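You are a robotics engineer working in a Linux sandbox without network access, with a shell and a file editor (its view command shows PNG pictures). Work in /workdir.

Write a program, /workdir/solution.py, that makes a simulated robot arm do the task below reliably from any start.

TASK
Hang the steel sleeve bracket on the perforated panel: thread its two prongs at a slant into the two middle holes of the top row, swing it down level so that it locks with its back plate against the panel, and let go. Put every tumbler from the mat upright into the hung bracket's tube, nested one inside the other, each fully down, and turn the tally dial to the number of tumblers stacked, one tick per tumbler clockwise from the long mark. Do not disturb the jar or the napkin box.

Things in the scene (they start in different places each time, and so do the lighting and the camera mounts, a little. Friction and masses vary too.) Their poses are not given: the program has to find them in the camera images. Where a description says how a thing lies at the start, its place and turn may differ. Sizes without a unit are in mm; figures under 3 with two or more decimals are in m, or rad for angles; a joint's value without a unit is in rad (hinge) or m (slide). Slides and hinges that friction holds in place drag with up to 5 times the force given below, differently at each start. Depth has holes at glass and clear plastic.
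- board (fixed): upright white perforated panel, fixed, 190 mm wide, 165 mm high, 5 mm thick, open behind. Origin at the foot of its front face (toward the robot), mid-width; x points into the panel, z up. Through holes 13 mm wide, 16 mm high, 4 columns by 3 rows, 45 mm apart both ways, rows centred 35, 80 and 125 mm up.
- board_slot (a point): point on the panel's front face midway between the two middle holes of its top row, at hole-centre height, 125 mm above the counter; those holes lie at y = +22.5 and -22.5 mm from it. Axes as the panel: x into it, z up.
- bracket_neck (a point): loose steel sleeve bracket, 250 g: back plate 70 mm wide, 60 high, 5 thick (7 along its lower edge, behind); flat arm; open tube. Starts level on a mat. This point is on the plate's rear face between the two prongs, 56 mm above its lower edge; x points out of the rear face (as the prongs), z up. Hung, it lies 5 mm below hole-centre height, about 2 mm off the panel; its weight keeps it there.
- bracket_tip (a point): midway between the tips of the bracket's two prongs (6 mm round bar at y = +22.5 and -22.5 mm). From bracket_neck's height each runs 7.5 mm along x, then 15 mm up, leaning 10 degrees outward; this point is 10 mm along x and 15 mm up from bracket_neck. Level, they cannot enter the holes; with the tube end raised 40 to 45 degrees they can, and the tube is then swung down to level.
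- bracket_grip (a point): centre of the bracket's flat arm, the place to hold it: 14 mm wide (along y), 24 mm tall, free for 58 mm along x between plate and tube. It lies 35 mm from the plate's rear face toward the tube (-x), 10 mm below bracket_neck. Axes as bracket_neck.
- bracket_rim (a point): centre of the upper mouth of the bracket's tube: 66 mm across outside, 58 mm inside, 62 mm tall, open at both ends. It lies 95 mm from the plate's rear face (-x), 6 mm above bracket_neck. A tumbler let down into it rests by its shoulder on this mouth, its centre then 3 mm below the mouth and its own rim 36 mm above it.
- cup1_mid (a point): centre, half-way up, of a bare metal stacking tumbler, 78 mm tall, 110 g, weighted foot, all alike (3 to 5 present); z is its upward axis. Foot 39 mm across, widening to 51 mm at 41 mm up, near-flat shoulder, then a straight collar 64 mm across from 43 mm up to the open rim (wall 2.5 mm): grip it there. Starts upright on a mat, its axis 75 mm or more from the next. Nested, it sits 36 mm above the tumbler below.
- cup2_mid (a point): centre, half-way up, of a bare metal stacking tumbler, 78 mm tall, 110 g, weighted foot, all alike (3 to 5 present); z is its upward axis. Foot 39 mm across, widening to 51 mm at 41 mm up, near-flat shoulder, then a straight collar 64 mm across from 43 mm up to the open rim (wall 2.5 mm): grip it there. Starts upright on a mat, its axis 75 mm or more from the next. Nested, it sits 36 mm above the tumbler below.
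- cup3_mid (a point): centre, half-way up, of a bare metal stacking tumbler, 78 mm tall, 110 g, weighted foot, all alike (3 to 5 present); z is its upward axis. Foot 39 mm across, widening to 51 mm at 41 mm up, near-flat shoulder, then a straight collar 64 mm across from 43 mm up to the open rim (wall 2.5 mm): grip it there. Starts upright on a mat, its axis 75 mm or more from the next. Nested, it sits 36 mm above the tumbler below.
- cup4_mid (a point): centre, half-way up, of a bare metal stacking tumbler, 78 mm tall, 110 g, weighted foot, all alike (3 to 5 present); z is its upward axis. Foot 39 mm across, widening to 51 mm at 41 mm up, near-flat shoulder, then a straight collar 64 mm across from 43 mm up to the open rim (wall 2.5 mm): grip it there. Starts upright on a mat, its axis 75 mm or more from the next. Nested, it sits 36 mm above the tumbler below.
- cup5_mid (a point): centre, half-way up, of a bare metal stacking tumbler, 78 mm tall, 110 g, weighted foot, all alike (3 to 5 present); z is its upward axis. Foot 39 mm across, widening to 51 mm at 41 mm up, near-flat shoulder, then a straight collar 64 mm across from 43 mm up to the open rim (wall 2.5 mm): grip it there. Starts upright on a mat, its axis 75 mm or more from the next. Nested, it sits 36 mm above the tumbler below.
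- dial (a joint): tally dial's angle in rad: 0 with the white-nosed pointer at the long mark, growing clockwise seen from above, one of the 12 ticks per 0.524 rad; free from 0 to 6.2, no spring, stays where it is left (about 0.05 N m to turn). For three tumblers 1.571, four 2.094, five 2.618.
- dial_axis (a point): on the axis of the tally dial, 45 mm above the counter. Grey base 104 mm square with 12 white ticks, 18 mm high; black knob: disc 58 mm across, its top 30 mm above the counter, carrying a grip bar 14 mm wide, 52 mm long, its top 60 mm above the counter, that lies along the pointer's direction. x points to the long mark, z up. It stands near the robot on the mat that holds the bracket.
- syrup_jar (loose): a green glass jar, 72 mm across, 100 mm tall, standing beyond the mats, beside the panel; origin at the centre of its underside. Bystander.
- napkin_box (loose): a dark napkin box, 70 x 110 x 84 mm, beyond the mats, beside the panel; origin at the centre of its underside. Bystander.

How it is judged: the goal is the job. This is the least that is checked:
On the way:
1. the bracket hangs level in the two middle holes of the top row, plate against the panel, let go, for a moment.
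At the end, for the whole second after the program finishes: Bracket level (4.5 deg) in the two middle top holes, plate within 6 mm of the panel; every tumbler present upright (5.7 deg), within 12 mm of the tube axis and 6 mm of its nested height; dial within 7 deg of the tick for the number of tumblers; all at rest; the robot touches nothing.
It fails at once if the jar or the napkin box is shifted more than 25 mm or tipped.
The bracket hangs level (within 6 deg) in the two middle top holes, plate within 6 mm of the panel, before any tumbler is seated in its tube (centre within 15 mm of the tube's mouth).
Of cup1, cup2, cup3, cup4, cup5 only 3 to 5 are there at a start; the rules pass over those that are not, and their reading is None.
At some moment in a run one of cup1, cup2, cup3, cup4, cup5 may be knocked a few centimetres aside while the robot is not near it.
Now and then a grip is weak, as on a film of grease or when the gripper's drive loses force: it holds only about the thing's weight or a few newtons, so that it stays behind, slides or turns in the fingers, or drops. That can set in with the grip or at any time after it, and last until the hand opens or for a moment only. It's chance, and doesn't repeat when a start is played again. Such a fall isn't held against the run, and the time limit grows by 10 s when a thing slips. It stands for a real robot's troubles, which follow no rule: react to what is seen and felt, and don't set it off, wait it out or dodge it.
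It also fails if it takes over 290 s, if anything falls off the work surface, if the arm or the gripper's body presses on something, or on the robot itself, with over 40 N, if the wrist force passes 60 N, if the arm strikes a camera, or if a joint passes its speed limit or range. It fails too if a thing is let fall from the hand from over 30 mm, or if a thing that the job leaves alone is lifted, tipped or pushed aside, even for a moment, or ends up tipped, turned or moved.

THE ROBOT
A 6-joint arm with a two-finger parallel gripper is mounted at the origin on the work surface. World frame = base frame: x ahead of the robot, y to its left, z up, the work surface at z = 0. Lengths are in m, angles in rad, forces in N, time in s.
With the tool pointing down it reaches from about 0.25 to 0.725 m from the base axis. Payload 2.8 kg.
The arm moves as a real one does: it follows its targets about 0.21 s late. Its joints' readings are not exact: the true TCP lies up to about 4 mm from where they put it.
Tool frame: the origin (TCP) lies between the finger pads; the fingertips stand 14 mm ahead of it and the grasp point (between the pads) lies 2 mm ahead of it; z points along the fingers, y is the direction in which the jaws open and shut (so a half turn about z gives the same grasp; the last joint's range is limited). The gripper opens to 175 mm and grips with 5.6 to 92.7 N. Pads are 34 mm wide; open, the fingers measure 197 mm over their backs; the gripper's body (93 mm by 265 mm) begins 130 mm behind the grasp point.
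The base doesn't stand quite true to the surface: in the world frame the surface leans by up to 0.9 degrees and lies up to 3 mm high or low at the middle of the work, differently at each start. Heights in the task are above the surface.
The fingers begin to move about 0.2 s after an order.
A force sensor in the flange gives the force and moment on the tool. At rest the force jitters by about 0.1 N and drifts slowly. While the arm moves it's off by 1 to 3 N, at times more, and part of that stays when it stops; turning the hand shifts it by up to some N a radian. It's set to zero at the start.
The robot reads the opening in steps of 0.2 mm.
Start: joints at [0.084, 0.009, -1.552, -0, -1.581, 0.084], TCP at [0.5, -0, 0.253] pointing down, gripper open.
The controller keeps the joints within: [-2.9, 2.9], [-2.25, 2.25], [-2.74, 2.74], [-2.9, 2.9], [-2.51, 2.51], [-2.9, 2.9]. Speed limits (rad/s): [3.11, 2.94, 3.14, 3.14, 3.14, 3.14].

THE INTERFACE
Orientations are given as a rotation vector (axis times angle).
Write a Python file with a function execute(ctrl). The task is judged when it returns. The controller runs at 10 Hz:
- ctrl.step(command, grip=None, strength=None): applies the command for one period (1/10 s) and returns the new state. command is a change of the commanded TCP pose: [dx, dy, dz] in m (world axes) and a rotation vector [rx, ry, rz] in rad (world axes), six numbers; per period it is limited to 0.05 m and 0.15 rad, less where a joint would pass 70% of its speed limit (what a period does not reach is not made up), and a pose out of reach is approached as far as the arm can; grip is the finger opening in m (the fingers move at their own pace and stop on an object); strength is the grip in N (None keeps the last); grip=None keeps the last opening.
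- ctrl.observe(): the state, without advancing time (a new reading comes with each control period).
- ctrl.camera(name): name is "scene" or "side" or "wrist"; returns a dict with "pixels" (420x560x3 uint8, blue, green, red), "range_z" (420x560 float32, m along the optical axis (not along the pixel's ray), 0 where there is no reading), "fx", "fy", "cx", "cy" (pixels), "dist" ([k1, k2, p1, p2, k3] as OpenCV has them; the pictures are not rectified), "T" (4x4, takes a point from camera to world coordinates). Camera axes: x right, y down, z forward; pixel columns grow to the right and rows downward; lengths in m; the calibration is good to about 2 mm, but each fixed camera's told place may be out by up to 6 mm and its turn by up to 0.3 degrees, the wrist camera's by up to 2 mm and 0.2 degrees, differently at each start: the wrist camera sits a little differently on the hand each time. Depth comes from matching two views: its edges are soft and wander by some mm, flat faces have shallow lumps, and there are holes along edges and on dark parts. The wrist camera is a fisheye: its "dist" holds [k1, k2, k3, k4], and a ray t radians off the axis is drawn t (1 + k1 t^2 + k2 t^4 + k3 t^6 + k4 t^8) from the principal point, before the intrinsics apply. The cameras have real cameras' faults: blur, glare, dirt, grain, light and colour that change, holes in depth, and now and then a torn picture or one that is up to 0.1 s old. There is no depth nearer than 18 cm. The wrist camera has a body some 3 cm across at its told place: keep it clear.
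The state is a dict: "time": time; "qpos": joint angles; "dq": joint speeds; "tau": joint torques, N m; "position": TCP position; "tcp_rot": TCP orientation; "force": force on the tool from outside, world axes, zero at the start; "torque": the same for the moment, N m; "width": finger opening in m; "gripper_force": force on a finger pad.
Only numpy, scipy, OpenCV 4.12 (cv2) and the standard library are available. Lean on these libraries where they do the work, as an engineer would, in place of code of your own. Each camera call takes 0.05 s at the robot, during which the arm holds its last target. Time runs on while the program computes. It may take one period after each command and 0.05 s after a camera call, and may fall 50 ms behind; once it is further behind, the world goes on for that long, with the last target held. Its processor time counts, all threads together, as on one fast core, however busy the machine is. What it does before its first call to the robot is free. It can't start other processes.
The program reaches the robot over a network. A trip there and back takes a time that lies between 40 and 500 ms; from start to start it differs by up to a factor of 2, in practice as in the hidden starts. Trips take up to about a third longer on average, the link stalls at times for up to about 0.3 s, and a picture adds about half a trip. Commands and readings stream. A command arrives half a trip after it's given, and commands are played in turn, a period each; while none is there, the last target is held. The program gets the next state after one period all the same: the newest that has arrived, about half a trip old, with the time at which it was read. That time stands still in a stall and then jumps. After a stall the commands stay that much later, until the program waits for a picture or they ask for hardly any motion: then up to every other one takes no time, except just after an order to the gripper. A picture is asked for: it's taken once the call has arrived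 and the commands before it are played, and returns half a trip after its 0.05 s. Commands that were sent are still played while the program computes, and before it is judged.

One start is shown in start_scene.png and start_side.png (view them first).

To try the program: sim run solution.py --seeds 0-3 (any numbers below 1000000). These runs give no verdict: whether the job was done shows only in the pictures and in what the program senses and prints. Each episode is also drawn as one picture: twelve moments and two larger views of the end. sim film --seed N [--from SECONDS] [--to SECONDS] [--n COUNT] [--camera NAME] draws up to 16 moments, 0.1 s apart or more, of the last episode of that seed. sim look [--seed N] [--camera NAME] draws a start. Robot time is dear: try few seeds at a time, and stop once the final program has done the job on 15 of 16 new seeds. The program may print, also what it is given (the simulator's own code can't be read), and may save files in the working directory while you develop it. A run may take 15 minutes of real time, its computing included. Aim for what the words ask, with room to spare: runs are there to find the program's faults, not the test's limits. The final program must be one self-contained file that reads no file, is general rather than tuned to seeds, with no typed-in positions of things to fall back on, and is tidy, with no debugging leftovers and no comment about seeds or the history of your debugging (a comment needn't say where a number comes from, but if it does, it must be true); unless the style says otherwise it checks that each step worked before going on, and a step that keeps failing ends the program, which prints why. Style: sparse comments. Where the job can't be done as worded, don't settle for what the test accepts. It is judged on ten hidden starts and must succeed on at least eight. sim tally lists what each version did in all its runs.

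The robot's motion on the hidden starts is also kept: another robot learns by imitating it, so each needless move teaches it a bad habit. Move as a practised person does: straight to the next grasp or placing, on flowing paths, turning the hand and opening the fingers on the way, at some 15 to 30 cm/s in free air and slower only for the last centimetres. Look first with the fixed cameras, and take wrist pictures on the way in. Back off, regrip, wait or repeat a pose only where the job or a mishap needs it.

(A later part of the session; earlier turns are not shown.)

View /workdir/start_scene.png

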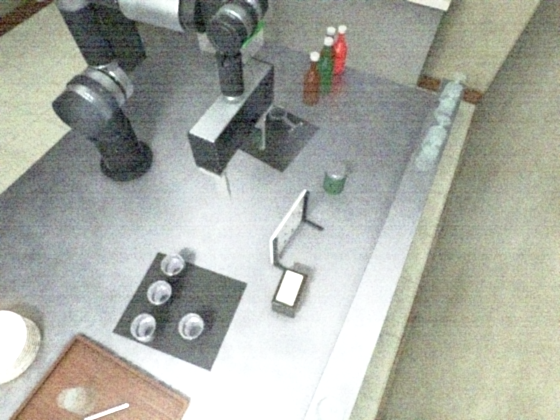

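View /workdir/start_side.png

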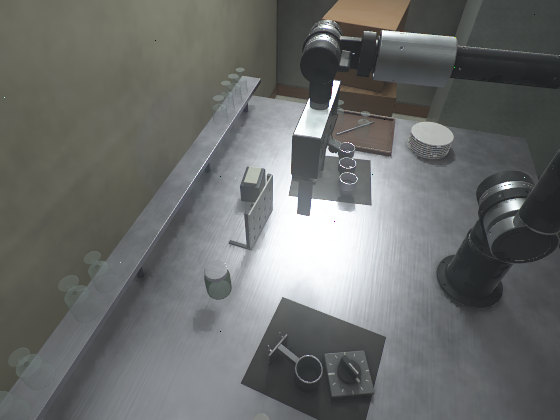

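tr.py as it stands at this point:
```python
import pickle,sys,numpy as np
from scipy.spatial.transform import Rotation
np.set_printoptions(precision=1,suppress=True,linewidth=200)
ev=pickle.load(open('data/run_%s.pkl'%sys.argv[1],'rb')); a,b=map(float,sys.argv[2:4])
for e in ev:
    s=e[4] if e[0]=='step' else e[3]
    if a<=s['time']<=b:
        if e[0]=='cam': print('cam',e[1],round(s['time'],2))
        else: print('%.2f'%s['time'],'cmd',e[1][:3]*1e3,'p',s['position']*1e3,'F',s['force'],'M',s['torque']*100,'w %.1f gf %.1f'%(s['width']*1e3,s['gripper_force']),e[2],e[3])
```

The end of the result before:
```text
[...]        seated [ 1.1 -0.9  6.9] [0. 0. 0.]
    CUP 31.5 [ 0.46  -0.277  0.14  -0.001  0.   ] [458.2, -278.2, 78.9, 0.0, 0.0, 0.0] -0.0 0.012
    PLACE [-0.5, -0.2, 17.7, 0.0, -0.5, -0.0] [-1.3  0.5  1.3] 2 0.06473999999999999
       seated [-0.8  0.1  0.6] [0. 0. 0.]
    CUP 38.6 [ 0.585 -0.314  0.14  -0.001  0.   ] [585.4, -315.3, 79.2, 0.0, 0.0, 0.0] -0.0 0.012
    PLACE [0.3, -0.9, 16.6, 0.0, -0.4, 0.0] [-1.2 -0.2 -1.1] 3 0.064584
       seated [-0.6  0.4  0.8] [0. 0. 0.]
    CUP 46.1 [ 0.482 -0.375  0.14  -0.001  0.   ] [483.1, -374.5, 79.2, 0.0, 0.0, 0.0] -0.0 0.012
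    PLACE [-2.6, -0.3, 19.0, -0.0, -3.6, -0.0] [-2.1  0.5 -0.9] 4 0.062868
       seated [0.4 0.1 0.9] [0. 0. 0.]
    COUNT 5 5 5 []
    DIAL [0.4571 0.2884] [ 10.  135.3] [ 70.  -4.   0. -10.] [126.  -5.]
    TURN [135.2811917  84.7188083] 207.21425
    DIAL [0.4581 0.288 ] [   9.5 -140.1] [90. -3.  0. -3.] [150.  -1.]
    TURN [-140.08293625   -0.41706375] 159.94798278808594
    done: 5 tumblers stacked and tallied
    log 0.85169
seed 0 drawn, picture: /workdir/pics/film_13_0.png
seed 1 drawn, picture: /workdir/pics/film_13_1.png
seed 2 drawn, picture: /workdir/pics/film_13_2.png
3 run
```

View /workdir/pics/film_13_2.png

```bash
cd /workdir; echo S0; python3 tr.py 0.83547 44.5 53.5 | cut -c1-130; echo S2; python3 tr.py 0.85169 21.5 26 | cut -c1-130; cat > pk.py <<'E'
import pickle,sys,numpy as np
for k in sys.argv[1:]:
    ev=pickle.load(open('data/run_%s.pkl'%k,'rb'))
    print(k,[(round(e[4]['time'],1),round(float(np.linalg.norm(e[4]['force'])))) for e in ev if e[0]=='step' and np.linalg.norm(e[4]['force'])>7])
E
python3 pk.py 0.83547 0.85086 0.85169
```

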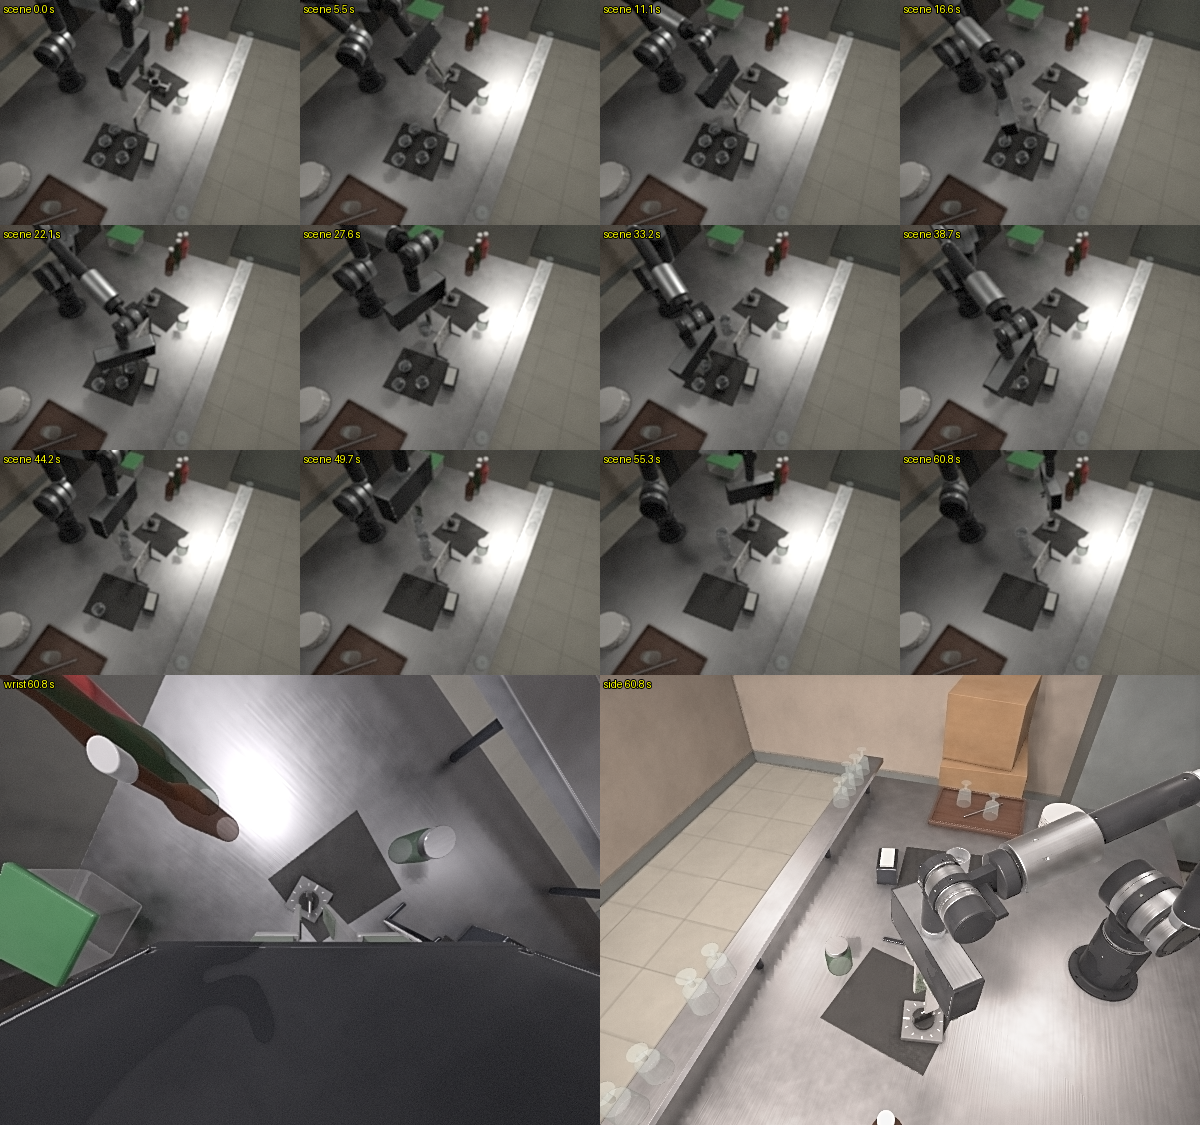

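```text
S0
44.56 cmd [0. 0. 0.] p [306.6 371.1  60.7] F [-6.4 -2.2  0.2] M [-8.8 23.4  5.4] w 44.9 gf 0.0 0.0 25.0
44.65 cmd [0. 0. 0.] p [306.6 371.2  58.4] F [-6.1 -2.9  0.2] M [-10.5  22.6   6. ] w 44.0 gf 0.0 0.0 25.0
44.75 cmd [0. 0. 0.] p [306.7 371.3  57.5] F [-6.8 -2.  -0.2] M [-9.3 23.1  5. ] w 25.6 gf 0.0 0.0 25.0
44.85 cmd [0. 0. 0.] p [306.8 371.4  57.3] F [-6.6 -2.6  3.9] M [-25.9  31.5  15.2] w 13.9 gf 25.0 0.0 25.0
44.96 cmd [0. 0. 0.] p [306.8 371.4  57.3] F [-7.1 -3.5  4.3] M [-42.8  44.6  15.6] w 13.9 gf 25.0 0.0 25.0
45.05 cmd [0. 0. 0.] p [306.8 371.4  57.3] F [-7.2 -3.7  6.8] M [-45.8  52.7  15.4] w 13.9 gf 25.0 0.0 25.0
45.15 cmd [0. 0. 0.] p [306.8 371.4  57.3] F [-7.5 -3.7  6.8] M [-46.4  54.1   7.7] w 13.9 gf 25.0 0.0 25.0
45.26 cmd [0. 0. 0.] p [306.8 371.4  57.3] F [-6.  -4.2  6.5] M [-63.2  19.8  -8.4] w 13.9 gf 25.0 0.0 25.0
45.35 cmd [0. 0. 0.] p [306.9 371.4  57.3] F [-5.4 -5.4  6.1] M [-84.9  -1.   -9. ] w 13.9 gf 25.0 0.0 25.0
45.46 cmd [0. 0. 0.] p [307.  371.3  57.3] F [-4.8 -6.   6.2] M [-95.5 -25.7  -9.6] w 13.9 gf 25.0 0.0 25.0
45.55 cmd [0. 0. 0.] p [307.2 371.2  57.3] F [-4.3 -7.5  6.1] M [-108.4  -53.2  -10.6] w 13.9 gf 25.0 0.0 25.0
45.56 cmd [ 0.  -0.1 -0. ] p [307.3 371.2  57.3] F [-4.4 -7.7  6.4] M [-109.2  -55.   -10.1] w 13.9 gf 25.0 0.0 25.0
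45.76 cmd [ 0.  -0.1 -0. ] p [307.8 371.2  57.3] F [-2.  -8.   4.7] M [-134.2 -125.2  -10. ] w 13.9 gf 25.0 0.0 25.0
45.86 cmd [ 0.1 -0.1 -0. ] p [308.  371.2  57.3] F [ 0.2 -9.4  4.4] M [-141.5 -158.7  -12.4] w 13.9 gf 25.0 0.0 25.0
45.96 cmd [ 0.2 -0.2 -0. ] p [308.3 371.2  57.3] F [ 1.3 -9.9  3.5] M [-146.7 -192.4  -13.1] w 13.9 gf 25.0 0.0 25.0
46.06 cmd [ 0.3 -0.2 -0. ] p [308.6 371.3  57.3] F [  2.8 -11.    3.9] M [-149.7 -232.5  -13.9] w 13.9 gf 25.0 0.0 25.0
46.15 cmd [ 0.4 -0.2 -0. ] p [308.9 371.4  57.3] F [  4.3 -10.8   2.5] M [-150.7 -268.5  -15.2] w 13.9 gf 25.0 0.0 25.0
46.25 cmd [ 0.4 -0.2 -0. ] p [309.2 371.5  57.3] F [  6.  -11.4   1. ] M [-147.3 -308.1  -16.1] w 13.9 gf 25.0 0.0 25.0
46.35 cmd [ 0.5 -0.3 -0. ] p [309.5 371.7  57.3] F [  6.8 -12.4  -2. ] M [-143.5 -345.3  -16.6] w 13.9 gf 25.0 0.0 25.0
46.46 cmd [ 0.6 -0.3 -0.2] p [309.8 371.9  57.4] F [ 8.1 -9.1 -2.7] M [ -86.8 -321.1  -16.3] w 13.9 gf 25.0 0.0 25.0
46.56 cmd [ 0.6 -0.2 -0.2] p [310.1 372.1  57.3] F [ 4.2 -6.6  2.3] M [  24.9 -209.   -14.7] w 13.9 gf 25.0 0.0 25.0
46.66 cmd [ 0.4 -0.  -0. ] p [310.3 372.3  57.3] F [ 2.  -4.2  5.2] M [  92.2 -153.9  -14.3] w 13.9 gf 25.0 0.0 25.0
46.76 cmd [ 0.3 -0.   0. ] p [310.6 372.5  57.3] F [ 0.2 -2.2 10.8] M [ 150.5 -110.2  -13.6] w 13.9 gf 25.0 0.0 25.0
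46.86 cmd [ 0.2 -0.   0.2] p [310.8 372.8  57.3] F [ 1.  -0.9 11.6] M [191.4 -69.7 -14.3] w 13.9 gf 25.0 0.0 25.0
46.96 cmd [0.3 0.  0.2] p [310.9 373.1  57.3] F [-0.8 -0.1 11.9] M [222.5 -30.7 -14.1] w 13.9 gf 25.0 0.0 25.0
47.05 cmd [0.2 0.  0.3] p [311.  373.4  57.3] F [-1.8 -0.6 12. ] M [251.3  -4.9 -15.3] w 13.9 gf 25.0 0.0 25.0
47.16 cmd [0.1 0.  0.3] p [311.1 373.8  57.3] F [-0.7  0.7 11. ] M [288.7   8.5 -14.9] w 13.9 gf 25.0 0.0 25.0
47.25 cmd [0.2 0.1 0.2] p [311.1 374.1  57.3] F [-0.1  3.1  8. ] M [324.7  21.2 -15.8] w 13.9 gf 25.0 0.0 25.0
47.36 cmd [0.2 0.2 0.1] p [311.1 374.5  57.3] F [0.  4.2 5.8] M [365.4  32.4 -15.7] w 13.9 gf 25.0 0.0 25.0
47.46 cmd [0.2 0.3 0. ] p [311.  374.8  57.4] F [-1.   5.5  4.2] M [401.2  43.7 -17.2] w 13.9 gf 25.0 0.0 25.0
47.56 cmd [0.2 0.3 0. ] p [310.9 375.1  57.4] F [-1.2  5.9  3. ] M [403.8  82.1 -16.6] w 13.9 gf 25.0 0.0 25.0
47.65 cmd [0. 0. 0.] p [310.9 375.3  57.4] F [-3.8  4.   5.4] M [361.  142.  -15.4] w 13.9 gf 25.0 0.0 25.0
47.76 cmd [0. 0. 0.] p [310.8 375.5  57.3] F [-6.1  2.4  8.9] M [289.5 224.4 -13.7] w 13.9 gf 25.0 0.045 25.0
47.86 cmd [0. 0. 0.] p [310.8 375.7  57.3] F [-5.6  2.3  9.9] M [286.9 237.4 -14.1] w 13.9 gf 25.0 0.045 25.0
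47.96 cmd [0. 0. 0.] p [310.8 375.7  57.3] F [-5.8  2.4  9.9] M [286.6 243.7 -13.8] w 13.9 gf 25.0 0.045 25.0
48.06 cmd [0. 0. 0.] p [310.7 374.4  57.1] F [  1.9 -11.4  -0.8] M [-49.   -4.8  -1.9] w 19.5 gf 0.0 0.045 25.0
48.16 cmd [-0.  -0.1  4.6] p [310.8 372.5  56.6] F [  0.6 -11.1  -0.2] M [-40.2  -0.1  -3. ] w 39.3 gf 0.0 0.045 25.0
48.25 cmd [-0.  -0.1 10.6] p [311.2 371.4  56.5] F [  0.7 -11.1  -0.2] M [-41.   -2.   -3.3] w 44.1 gf 0.0 0.045 25.0
48.35 cmd [-0.  -0.2 16.7] p [311.2 370.2  56.5] F [  1.2 -10.5  -0.3] M [-39.7  -3.6  -2.5] w 44.9 gf 0.0 0.045 25.0
48.46 cmd [-0.  -0.3 21.2] p [310.7 368.8  58.6] F [  1.7 -10.9  -2. ] M [-41.3  -4.9  -1.9] w 44.9 gf 0.0 0.045 25.0
48.56 cmd [-0.  -0.2 16.7] p [311.  368.8  67.2] F [  0.4 -10.6  -1.3] M [-40.2  -3.6  -3.2] w 44.9 gf 0.0 0.045 25.0
48.65 cmd [-0.  -0.1 10.6] p [311.7 369.3  80.7] F [  1.5 -12.6  -0.7] M [-37.1  -3.9  -2.1] w 44.9 gf 0.0 0.045 25.0
48.75 cmd [-0.  -0.1  4.6] p [312.3 369.9  98.7] F [  1.9 -11.7  -0.7] M [-39.   -5.6  -2.1] w 44.9 gf 0.0 0.045 25.0
48.86 cmd [0. 0. 0.] p [312.7 370.2 117.1] F [  1.1 -11.4   0.3] M [-38.5  -4.4  -2.8] w 44.9 gf 0.0 0.045 25.0
48.95 cmd [0. 0. 0.] p [312.8 370.2 129. ] F [  2.3 -11.   -0.1] M [-38.2  -4.3  -2.5] w 44.9 gf 0.0 0.045 25.0
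cam wrist 49.18
49.29 cmd [-0.   0.  -0.2] p [312.  369.  141.1] F [  1.2 -10.6  -0.1] M [-39.2  -3.4  -2.7] w 44.9 gf 0.0 0.045 25.0
49.38 cmd [-0.   0.1 -0.5] p [312.  369.  141.5] F [  1.5 -10.6  -0.4] M [-38.2  -4.5  -1.8] w 44.9 gf 0.0 0.045 25.0
49.49 cmd [-0.   0.1 -0.8] p [312.1 369.1 141.7] F [  1.  -11.1  -0.5] M [-38.9  -3.3  -1.9] w 44.9 gf 0.0 0.045 25.0
49.59 cmd [-0.1  0.2 -1.1] p [312.1 369.1 141.7] F [ 1.2 -9.9 -0.2] M [-38.9  -3.5  -1.5] w 44.9 gf 0.0 0.045 25.0
49.69 cmd [-0.1  0.2 -1.2] p [312.1 369.1 141.7] F [  0.4 -11.5   0.3] M [-41.   -1.5  -1.3] w 44.9 gf 0.0 0.045 25.0
49.78 cmd [-0.1  0.2 -1.2] p [312.1 369.1 141.7] F [  0.1 -11.1  -0.7] M [-39.2  -0.2  -1.5] w 44.9 gf 0.0 0.045 25.0
49.89 cmd [-0.1  0.2 -1.2] p [312.2 369.3 141.7] F [ -0.2 -10.9  -0.4] M [-42.4   3.   -1. ] w 44.9 gf 0.0 0.045 25.0
49.99 cmd [-0.1  0.2 -1.2] p [312.7 369.9 141.5] F [ -0.6 -10.8  -0.7] M [-39.9   3.4  -0.3] w 44.9 gf 0.0 0.045 25.0
50.09 cmd [-0.1  0.2 -1.2] p [312.8 370.1 140.9] F [ -0.5 -10.6  -1.1] M [-42.7   6.1   1. ] w 44.9 gf 0.0 0.045 25.0
50.18 cmd [-0.1  0.2 -1.2] p [312.9 370.2 140. ] F [ -2.4 -10.9  -0.3] M [-41.   10.3   0.8] w 44.9 gf 0.0 0.045 25.0
50.29 cmd [-0.1  0.2 -1.2] p [313.  370.3 138.7] F [ -2.7 -10.9  -0.3] M [-40.3  12.5   0.8] w 44.9 gf 0.0 0.045 25.0
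50.39 cmd [-0.1  0.2 -1.2] p [313.  370.4 137.6] F [ -3.9 -10.9  -0.5] M [-39.1  16.5   1.5] w 44.9 gf 0.0 0.045 25.0
50.49 cmd [-0.1  0.2 -1.2] p [313.1 370.5 136.4] F [ -5.4 -10.4  -0.8] M [-37.4  18.7   2.5] w 44.9 gf 0.0 0.045 25.0
50.58 cmd [-0.1  0.2 -1.2] p [313.3 370.5 135.4] F [ -4.5 -10.2   0.3] M [-38.   18.1   3. ] w 44.9 gf 0.0 0.045 25.0
50.69 cmd [-0.1  0.2 -1.2] p [313.4 370.6 134.1] F [-5.2 -9.  -0.3] M [-37.5  19.    4.7] w 44.9 gf 0.0 0.045 25.0
50.73 cmd [-0.1  0.2 -1.2] p [313.4 370.6 133.6] F [-5.6 -8.5  0.9] M [-34.6  21.2   3.5] w 44.9 gf 0.0 0.045 25.0
50.88 cmd [-0.1  0.2 -1.2] p [313.6 370.8 131.9] F [-7.7 -7.8 -0.2] M [-31.7  23.4   4.6] w 44.9 gf 0.0 0.045 25.0
50.99 cmd [-0.1  0.2 -1.2] p [313.5 371.  130.7] F [-6.3 -7.1 -0.3] M [-30.   24.2   5.5] w 44.9 gf 0.0 0.045 25.0
51.09 cmd [-0.1  0.2 -1.2] p [313.4 371.2 129.8] F [-7.3 -7.5 -0.8] M [-28.7  25.1   5.2] w 44.9 gf 0.0 0.045 25.0
51.19 cmd [-0.1  0.2 -1.2] p [313.4 371.4 128.8] F [-6.3 -7.   0.3] M [-25.2  25.1   5.6] w 44.9 gf 0.0 0.045 25.0
51.28 cmd [-0.1  0.2 -1.2] p [313.4 371.5 127.8] F [-7.1 -5.8  0.7] M [-22.8  26.7   5.9] w 44.9 gf 0.0 0.045 25.0
51.39 cmd [-0.1  0.2 -1.2] p [313.3 371.7 126.6] F [-7.  -5.5  0.5] M [-21.   25.8   6.2] w 44.9 gf 0.0 0.045 25.0
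51.49 cmd [-0.1  0.2 -1.2] p [313.3 371.9 125.4] F [-6.5 -3.9 -0.1] M [-18.5  24.5   6.2] w 44.9 gf 0.0 0.045 25.0
51.59 cmd [ 0.6 -0.6  1.8] p [313.2 372.1 124.3] F [-5.7 -3.8  0.3] M [-17.7  24.1   6. ] w 44.9 gf 0.0 0.045 25.0
51.68 cmd [ 0.6 -0.6  1.8] p [313.2 372.3 123.2] F [-7.4 -3.3  0.4] M [-14.7  25.1   3.9] w 44.9 gf 0.0 0.045 25.0
51.79 cmd [ 0.6 -0.6  1.8] p [313.1 372.3 122.8] F [-6.1 -3.6  0.5] M [-13.7  22.1   3.7] w 44.9 gf 0.0 0.045 25.0
51.89 cmd [ 0.6 -0.6  1.8] p [313.1 372.3 122.8] F [-7.6 -3.6  0. ] M [-15.5  25.7   5.3] w 44.9 gf 0.0 0.045 25.0
51.99 cmd [0. 0. 0.] p [313.1 372.3 122.8] F [-6.8 -4.3  1. ] M [-15.1  26.6   5.6] w 44.9 gf 0.0 0.045 25.0
52.09 cmd [-0.  -0.1  4.6] p [313.  372.1 122.8] F [-7.5 -3.8 -0.2] M [-15.3  24.9   7.6] w 44.9 gf 0.0 0.045 25.0
52.18 cmd [-0.  -0.2 10.6] p [312.8 371.3 122.9] F [-6.9 -3.9 -1. ] M [-17.5  25.1   6.7] w 44.9 gf 0.0 0.045 25.0
52.28 cmd [-0.  -0.3 16.7] p [312.8 370.9 124.7] F [-7.  -4.9 -1.3] M [-19.2  23.6   7. ] w 44.9 gf 0.0 0.045 25.0
52.39 cmd [-0.  -0.3 21.2] p [312.9 370.5 130.9] F [-7.5 -5.3 -1.4] M [-20.5  26.    6.7] w 44.9 gf 0.0 0.045 25.0
52.48 cmd [-0.  -0.3 16.7] p [313.2 370.5 141. ] F [-6.7 -5.5 -1.1] M [-19.3  23.5   6.6] w 44.9 gf 0.0 0.045 25.0
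52.59 cmd [-0.  -0.2 10.6] p [313.7 370.6 158.3] F [-7.  -5.1 -1.1] M [-19.9  22.9   6.6] w 44.9 gf 0.0 0.045 25.0
52.69 cmd [-0.  -0.1  4.6] p [314.1 370.9 176.2] F [-6.7 -4.4 -0.1] M [-18.4  26.6   6.7] w 44.9 gf 0.0 0.045 25.0
52.79 cmd [0. 0. 0.] p [314.2 370.9 191.6] F [-6.6 -4.2 -0. ] M [-18.9  24.7   6.5] w 44.9 gf 0.0 0.045 25.0
52.89 cmd [0. 0. 0.] p [314.2 370.6 201.9] F [-7.1 -5.4  1.4] M [-20.7  25.4   6.4] w 44.9 gf 0.0 0.045 25.0
cam wrist 53.08
53.18 cmd [-0.1  0.1 -2.1] p [313.3 369.6 209.1] F [-7.1 -4.3  0. ] M [-18.7  25.4   6.4] w 44.9 gf 0.0 0.045 25.0
53.28 cmd [-0.2  0.1 -4.9] p [313.3 369.6 209.4] F [-6.7 -5.  -0.2] M [-18.2  23.7   6. ] w 44.9 gf 0.0 0.045 25.0
53.38 cmd [-0.3  0.2 -7.7] p [313.2 369.7 209.4] F [-7.3 -3.9 -0.6] M [-16.4  24.2   7.1] w 44.9 gf 0.0 0.045 25.0
53.48 cmd [ -0.5   0.3 -10.4] p [313.4 369.8 207. ] F [-7.5 -5.   1.2] M [-17.3  24.4   7. ] w 44.9 gf 0.0 0.045 25.0
S2
21.52 cmd [  0.2   0.3 -18.8] p [ 584.9 -226.8  126.4] F [-0.1 -0.8  0.9] M [-1.9  0.8  0.4] w 83.9 gf 0.0 0.084 16.0
21.61 cmd [  0.1   0.2 -13.5] p [ 584.9 -226.8  114.6] F [-1.7 -1.5  0.8] M [-2.4  1.1  0.6] w 83.9 gf 0.0 0.084 16.0
21.71 cmd [ 0.   0.1 -7.8] p [ 584.5 -226.6   98.6] F [-1.8 -1.4  0.7] M [-2.2  0.   0.3] w 83.9 gf 0.0 0.084 16.0
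21.81 cmd [ 0.   0.1 -4.6] p [ 584.  -226.4   83.5] F [-0.7 -2.  -1. ] M [-1.5  1.2  0.7] w 83.9 gf 0.0 0.084 16.0
21.91 cmd [ 0.   0.  -3.7] p [ 583.9 -226.4   72.6] F [-0.6 -1.7  0.5] M [-1.9  1.5  0.7] w 83.9 gf 0.0 0.084 16.0
22.01 cmd [0. 0. 0.] p [ 584.2 -226.5   65.9] F [-0.1 -1.8  0.1] M [-2.2  1.3  1.1] w 83.9 gf 0.0 0.0 16.0
22.11 cmd [0. 0. 0.] p [ 584.6 -226.3   61.5] F [-0.6 -1.   0.4] M [-3.1  0.9  0.4] w 83.9 gf 0.0 0.0 16.0
22.21 cmd [0. 0. 0.] p [ 584.8 -225.9   59.3] F [-0.8 -0.5  0.6] M [-3.2  1.8 -0.9] w 81.1 gf 0.0 0.0 16.0
22.32 cmd [0. 0. 0.] p [ 585.1 -225.6   58.6] F [-1.4 -1.4  3.9] M [-22.3  24.1  -0.3] w 64.6 gf 16.0 0.0 16.0
22.41 cmd [0. 0. 0.] p [ 585.2 -225.5   58.6] F [-1.5 -1.6  4.3] M [-14.8  28.4   0.5] w 64.6 gf 16.0 0.0 16.0
22.52 cmd [-0.  -0.1  5. ] p [ 585.4 -225.5   58.3] F [-0.8 -1.5  1.1] M [-5.8  0.4 -0.9] w 62.2 gf 8.5 0.0 16.0
22.62 cmd [-0.1 -0.1 11.6] p [ 585.2 -225.3   58. ] F [-0.9 -1.8 -0. ] M [-4.9  1.4  0.6] w 62.2 gf 7.4 0.0 16.0
22.72 cmd [-0.1 -0.2 18.3] p [ 584.4 -225.    58.1] F [-0.5 -1.3 -1.8] M [-2.9 -3.2  1.1] w 62.2 gf 7.4 0.0 16.0
22.81 cmd [-0.1 -0.3 24.9] p [ 582.6 -224.5   63.5] F [-1.2 -0.8 -3.2] M [-0.6  2.7  0. ] w 62.2 gf 7.4 0.0 16.0
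22.92 cmd [-0.1 -0.3 27.3] p [ 583.7 -224.7   80.3] F [-0.9 -1.5 -2.1] M [-2.8  0.6  0.5] w 62.2 gf 7.4 0.0 16.0
23.01 cmd [-0.1 -0.3 27.3] p [ 584.8 -225.1   99.9] F [-1.8 -1.  -1.3] M [-2.3 -1.7 -0.6] w 34.0 gf 0.0 0.0 16.0
23.11 cmd [-0.  -0.1  5. ] p [ 585.4 -225.2  124.3] F [-1.3 -1.9 -1. ] M [-0.8 -1.   1.1] w 4.4 gf 0.0 0.0 16.0
23.21 cmd [-0.  -0.1  5. ] p [ 586.3 -225.4  149.4] F [ 0.4 -0.6  1.4] M [-1.5 -0.5 -0.2] w 0.5 gf 0.0 0.0 16.0
23.31 cmd [0. 0. 0.] p [ 586.7 -225.6  166.4] F [-0.6 -1.2  1.5] M [-2.  -2.8 -0.6] w 0.5 gf 0.0 0.084 16.0
23.42 cmd [0. 0. 0.] p [ 585.7 -225.2  175.3] F [-0.9 -1.   1. ] M [-1.6  1.1  0.1] w 0.5 gf 0.0 0.084 16.0
23.51 cmd [0. 0. 0.] p [ 585.2 -225.   178.5] F [-1.2 -1.5  0.7] M [-1.7 -0.1  0.4] w 2.3 gf 0.0 0.084 16.0
23.61 cmd [0. 0. 0.] p [ 584.8 -225.1  179.9] F [-0.5 -0.7 -0.2] M [-0.8  0.3  1. ] w 21.8 gf 0.0 0.084 16.0
cam wrist 23.77
23.87 cmd [-0.   0.  -4.4] p [ 584.4 -226.1  181.5] F [-0.6 -1.3  0.3] M [-2.9  1.2  0.9] w 80.3 gf 0.0 0.084 16.0
23.97 cmd [  0.    0.1 -10.3] p [ 584.4 -226.2  181.6] F [-0.9 -1.   0.1] M [-3.   0.2  0.3] w 83.6 gf 0.0 0.084 16.0
24.07 cmd [  0.1   0.2 -14.6] p [ 584.7 -226.3  180.2] F [-0.4 -1.4  1.7] M [-2.7  1.2  0.8] w 83.9 gf 0.0 0.084 16.0
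24.18 cmd [  0.    0.1 -10.3] p [ 585.1 -226.5  173.2] F [-0.1 -0.4  1.3] M [-2.7  0.8 -0.3] w 83.9 gf 0.0 0.084 16.0
24.24 cmd [ 0.   0.  -4.4] p [ 585.  -226.5  166.5] F [-1.1 -1.1  1.2] M [-1.7  2.2  0.1] w 83.9 gf 0.0 0.084 16.0
cam wrist 24.42
24.56 cmd [-0.2  0.1 -4.4] p [ 584.  -226.5  140.5] F [-0.3 -1.7  0.5] M [-2.4  1.7  1.7] w 83.9 gf 0.0 0.084 16.0
24.66 cmd [ -0.5   0.3 -10.1] p [ 584.5 -226.8  139. ] F [-0.5 -1.6  1.1] M [-1.7  1.3  0.1] w 83.9 gf 0.0 0.084 16.0
24.76 cmd [ -0.3   0.3 -15.8] p [ 584.7 -226.9  136. ] F [-1.1 -0.7  0.8] M [-1.9 -0.  -0.2] w 83.9 gf 0.0 0.084 16.0
24.87 cmd [ -0.    0.2 -18.7] p [ 584.5 -226.9  127.8] F [-0.3 -1.3  1.8] M [-1.9  2.3  2.3] w 83.9 gf 0.0 0.084 16.0
24.97 cmd [  0.1   0.1 -13.5] p [ 584.  -226.7  115. ] F [-0.8  0.3  0.5] M [-2.4  0.9  0.9] w 83.9 gf 0.0 0.084 16.0
25.06 cmd [ 0.   0.1 -7.7] p [ 583.4 -226.1  100.6] F [-1.5 -0.6 -0.3] M [-1.9  1.4  0.2] w 83.9 gf 0.0 0.084 16.0
25.06 cmd [ 0.   0.1 -4.6] p [ 583.4 -226.1  100.6] F [-1.5 -0.6 -0.3] M [-1.9  1.4  0.2] w 83.9 gf 0.0 0.084 16.0
25.27 cmd [ 0.   0.  -3.7] p [ 582.9 -225.1   74.8] F [-0.7 -1.  -1.8] M [-1.2 -0.3  0.1] w 83.9 gf 0.0 0.084 16.0
25.37 cmd [0. 0. 0.] p [ 583.3 -225.    69.9] F [-1.3 -1.1  0.1] M [-1.4  1.7  0.7] w 83.9 gf 0.0 0.0 16.0
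25.46 cmd [0. 0. 0.] p [ 583.9 -225.1   66.8] F [-1.6 -1.   0.5] M [-1.8 -0.4 -0.8] w 83.9 gf 0.0 0.0 16.0
25.56 cmd [0. 0. 0.] p [ 583.9 -225.1   63.2] F [-0.7 -1.5  0.8] M [-2.4  1.9  1. ] w 83.9 gf 0.0 0.0 16.0
25.66 cmd [0. 0. 0.] p [ 583.6 -225.    61. ] F [-0.7 -1.3  0.4] M [-1.7  1.4  0.1] w 81.1 gf 0.0 0.0 16.0
25.77 cmd [0. 0. 0.] p [ 583.7 -225.    60.3] F [-1.2 -0.8  3.1] M [-4.6 18.2 -1. ] w 62.2 gf 16.6 0.0 16.0
25.87 cmd [0. 0. 0.] p [ 583.8 -225.    60.3] F [-0.9 -1.1  2.8] M [-4.4 23.   0.9] w 62.2 gf 16.0 0.0 16.0
25.97 cmd [-0.  -0.1  5. ] p [ 583.9 -225.1   60.3] F [-1.4 -1.   4.3] M [-0.2 26.1  0.3] w 62.2 gf 16.0 0.0 16.0
0.83547 [(16.0, 8), (16.1, 10), (16.2, 10), (16.4, 8), (19.1, 10), (25.3, 13), (25.4, 23), (29.0, 8), (36.3, 8), (36.4, 8), (43.7, 7), (43.8, 8), (43.9, 8), (44.4, 7), (44.8, 7), (44.9, 8), (45.0, 9), (45.0, 11), (45.1, 11), (45.3, 10), (45.4, 10), (45.5, 10), (45.5, 11), (45.6, 11), (45.8, 9), (45.9, 10), (46.0, 11), (46.1, 12), (46.1, 12), (46.2, 13), (46.4, 14), (46.5, 12), (46.6, 8), (46.8, 11), (46.9, 12), (47.0, 12), (47.0, 12), (47.2, 11), (47.2, 9), (47.4, 7), (47.6, 8), (47.8, 11), (47.9, 12), (48.0, 12), (48.1, 12), (48.2, 11), (48.2, 11), (48.4, 11), (48.5, 11), (48.6, 11), (48.6, 13), (48.8, 12), (48.9, 11), (49.0, 11), (49.3, 11), (49.4, 11), (49.5, 11), (49.6, 10), (49.7, 11), (49.8, 11), (49.9, 11), (50.0, 11), (50.1, 11), (50.2, 11), (50.3, 11), (50.4, 12), (50.5, 12), (50.6, 11), (50.7, 10), (50.7, 10), (50.9, 11), (51.0, 10), (51.1, 11), (51.2, 9), (51.3, 9), (51.4, 9), (51.5, 8), (51.7, 8), (51.8, 7), (51.9, 8), (52.0, 8), (52.1, 8), (52.2, 8), (52.3, 9), (52.4, 9), (52.5, 9), (52.6, 9), (52.7, 8), (52.8, 8), (52.9, 9), (53.2, 8), (53.3, 8), (53.4, 8), (53.5, 9), (53.6, 9), (55.1, 11), (55.2, 11), (55.3, 11), (55.4, 11), (55.5, 12), (55.6, 11), (55.7, 12), (55.8, 13), (55.9, 13), (56.0, 14), (56.1, 14)]
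0.85086 [(15.2, 7), (15.3, 7), (21.2, 8), (21.3, 8), (24.2, 15), (28.0, 7), (28.1, 7), (34.8, 8), (34.9, 8), (43.1, 20), (43.2, 20), (43.3, 21), (43.4, 20), (43.5, 19), (43.6, 19), (43.7, 19), (43.8, 17), (43.9, 16), (44.0, 15), (44.1, 14), (44.2, 13), (44.3, 12), (44.4, 13), (44.5, 18), (44.6, 19), (44.7, 20), (44.8, 22), (44.9, 23), (45.0, 23), (45.1, 26), (45.2, 28), (45.3, 29), (45.4, 31), (45.5, 29), (45.6, 28), (45.7, 26), (45.8, 25)]
0.85169 [(19.0, 15), (19.0, 15), (29.1, 10), (29.2, 21), (33.0, 8), (47.7, 7), (57.1, 9), (57.2, 7), (57.3, 9), (57.4, 10), (57.5, 11), (57.6, 11), (57.7, 11), (57.8, 12), (57.9, 12), (58.0, 12), (58.0, 12)]
```

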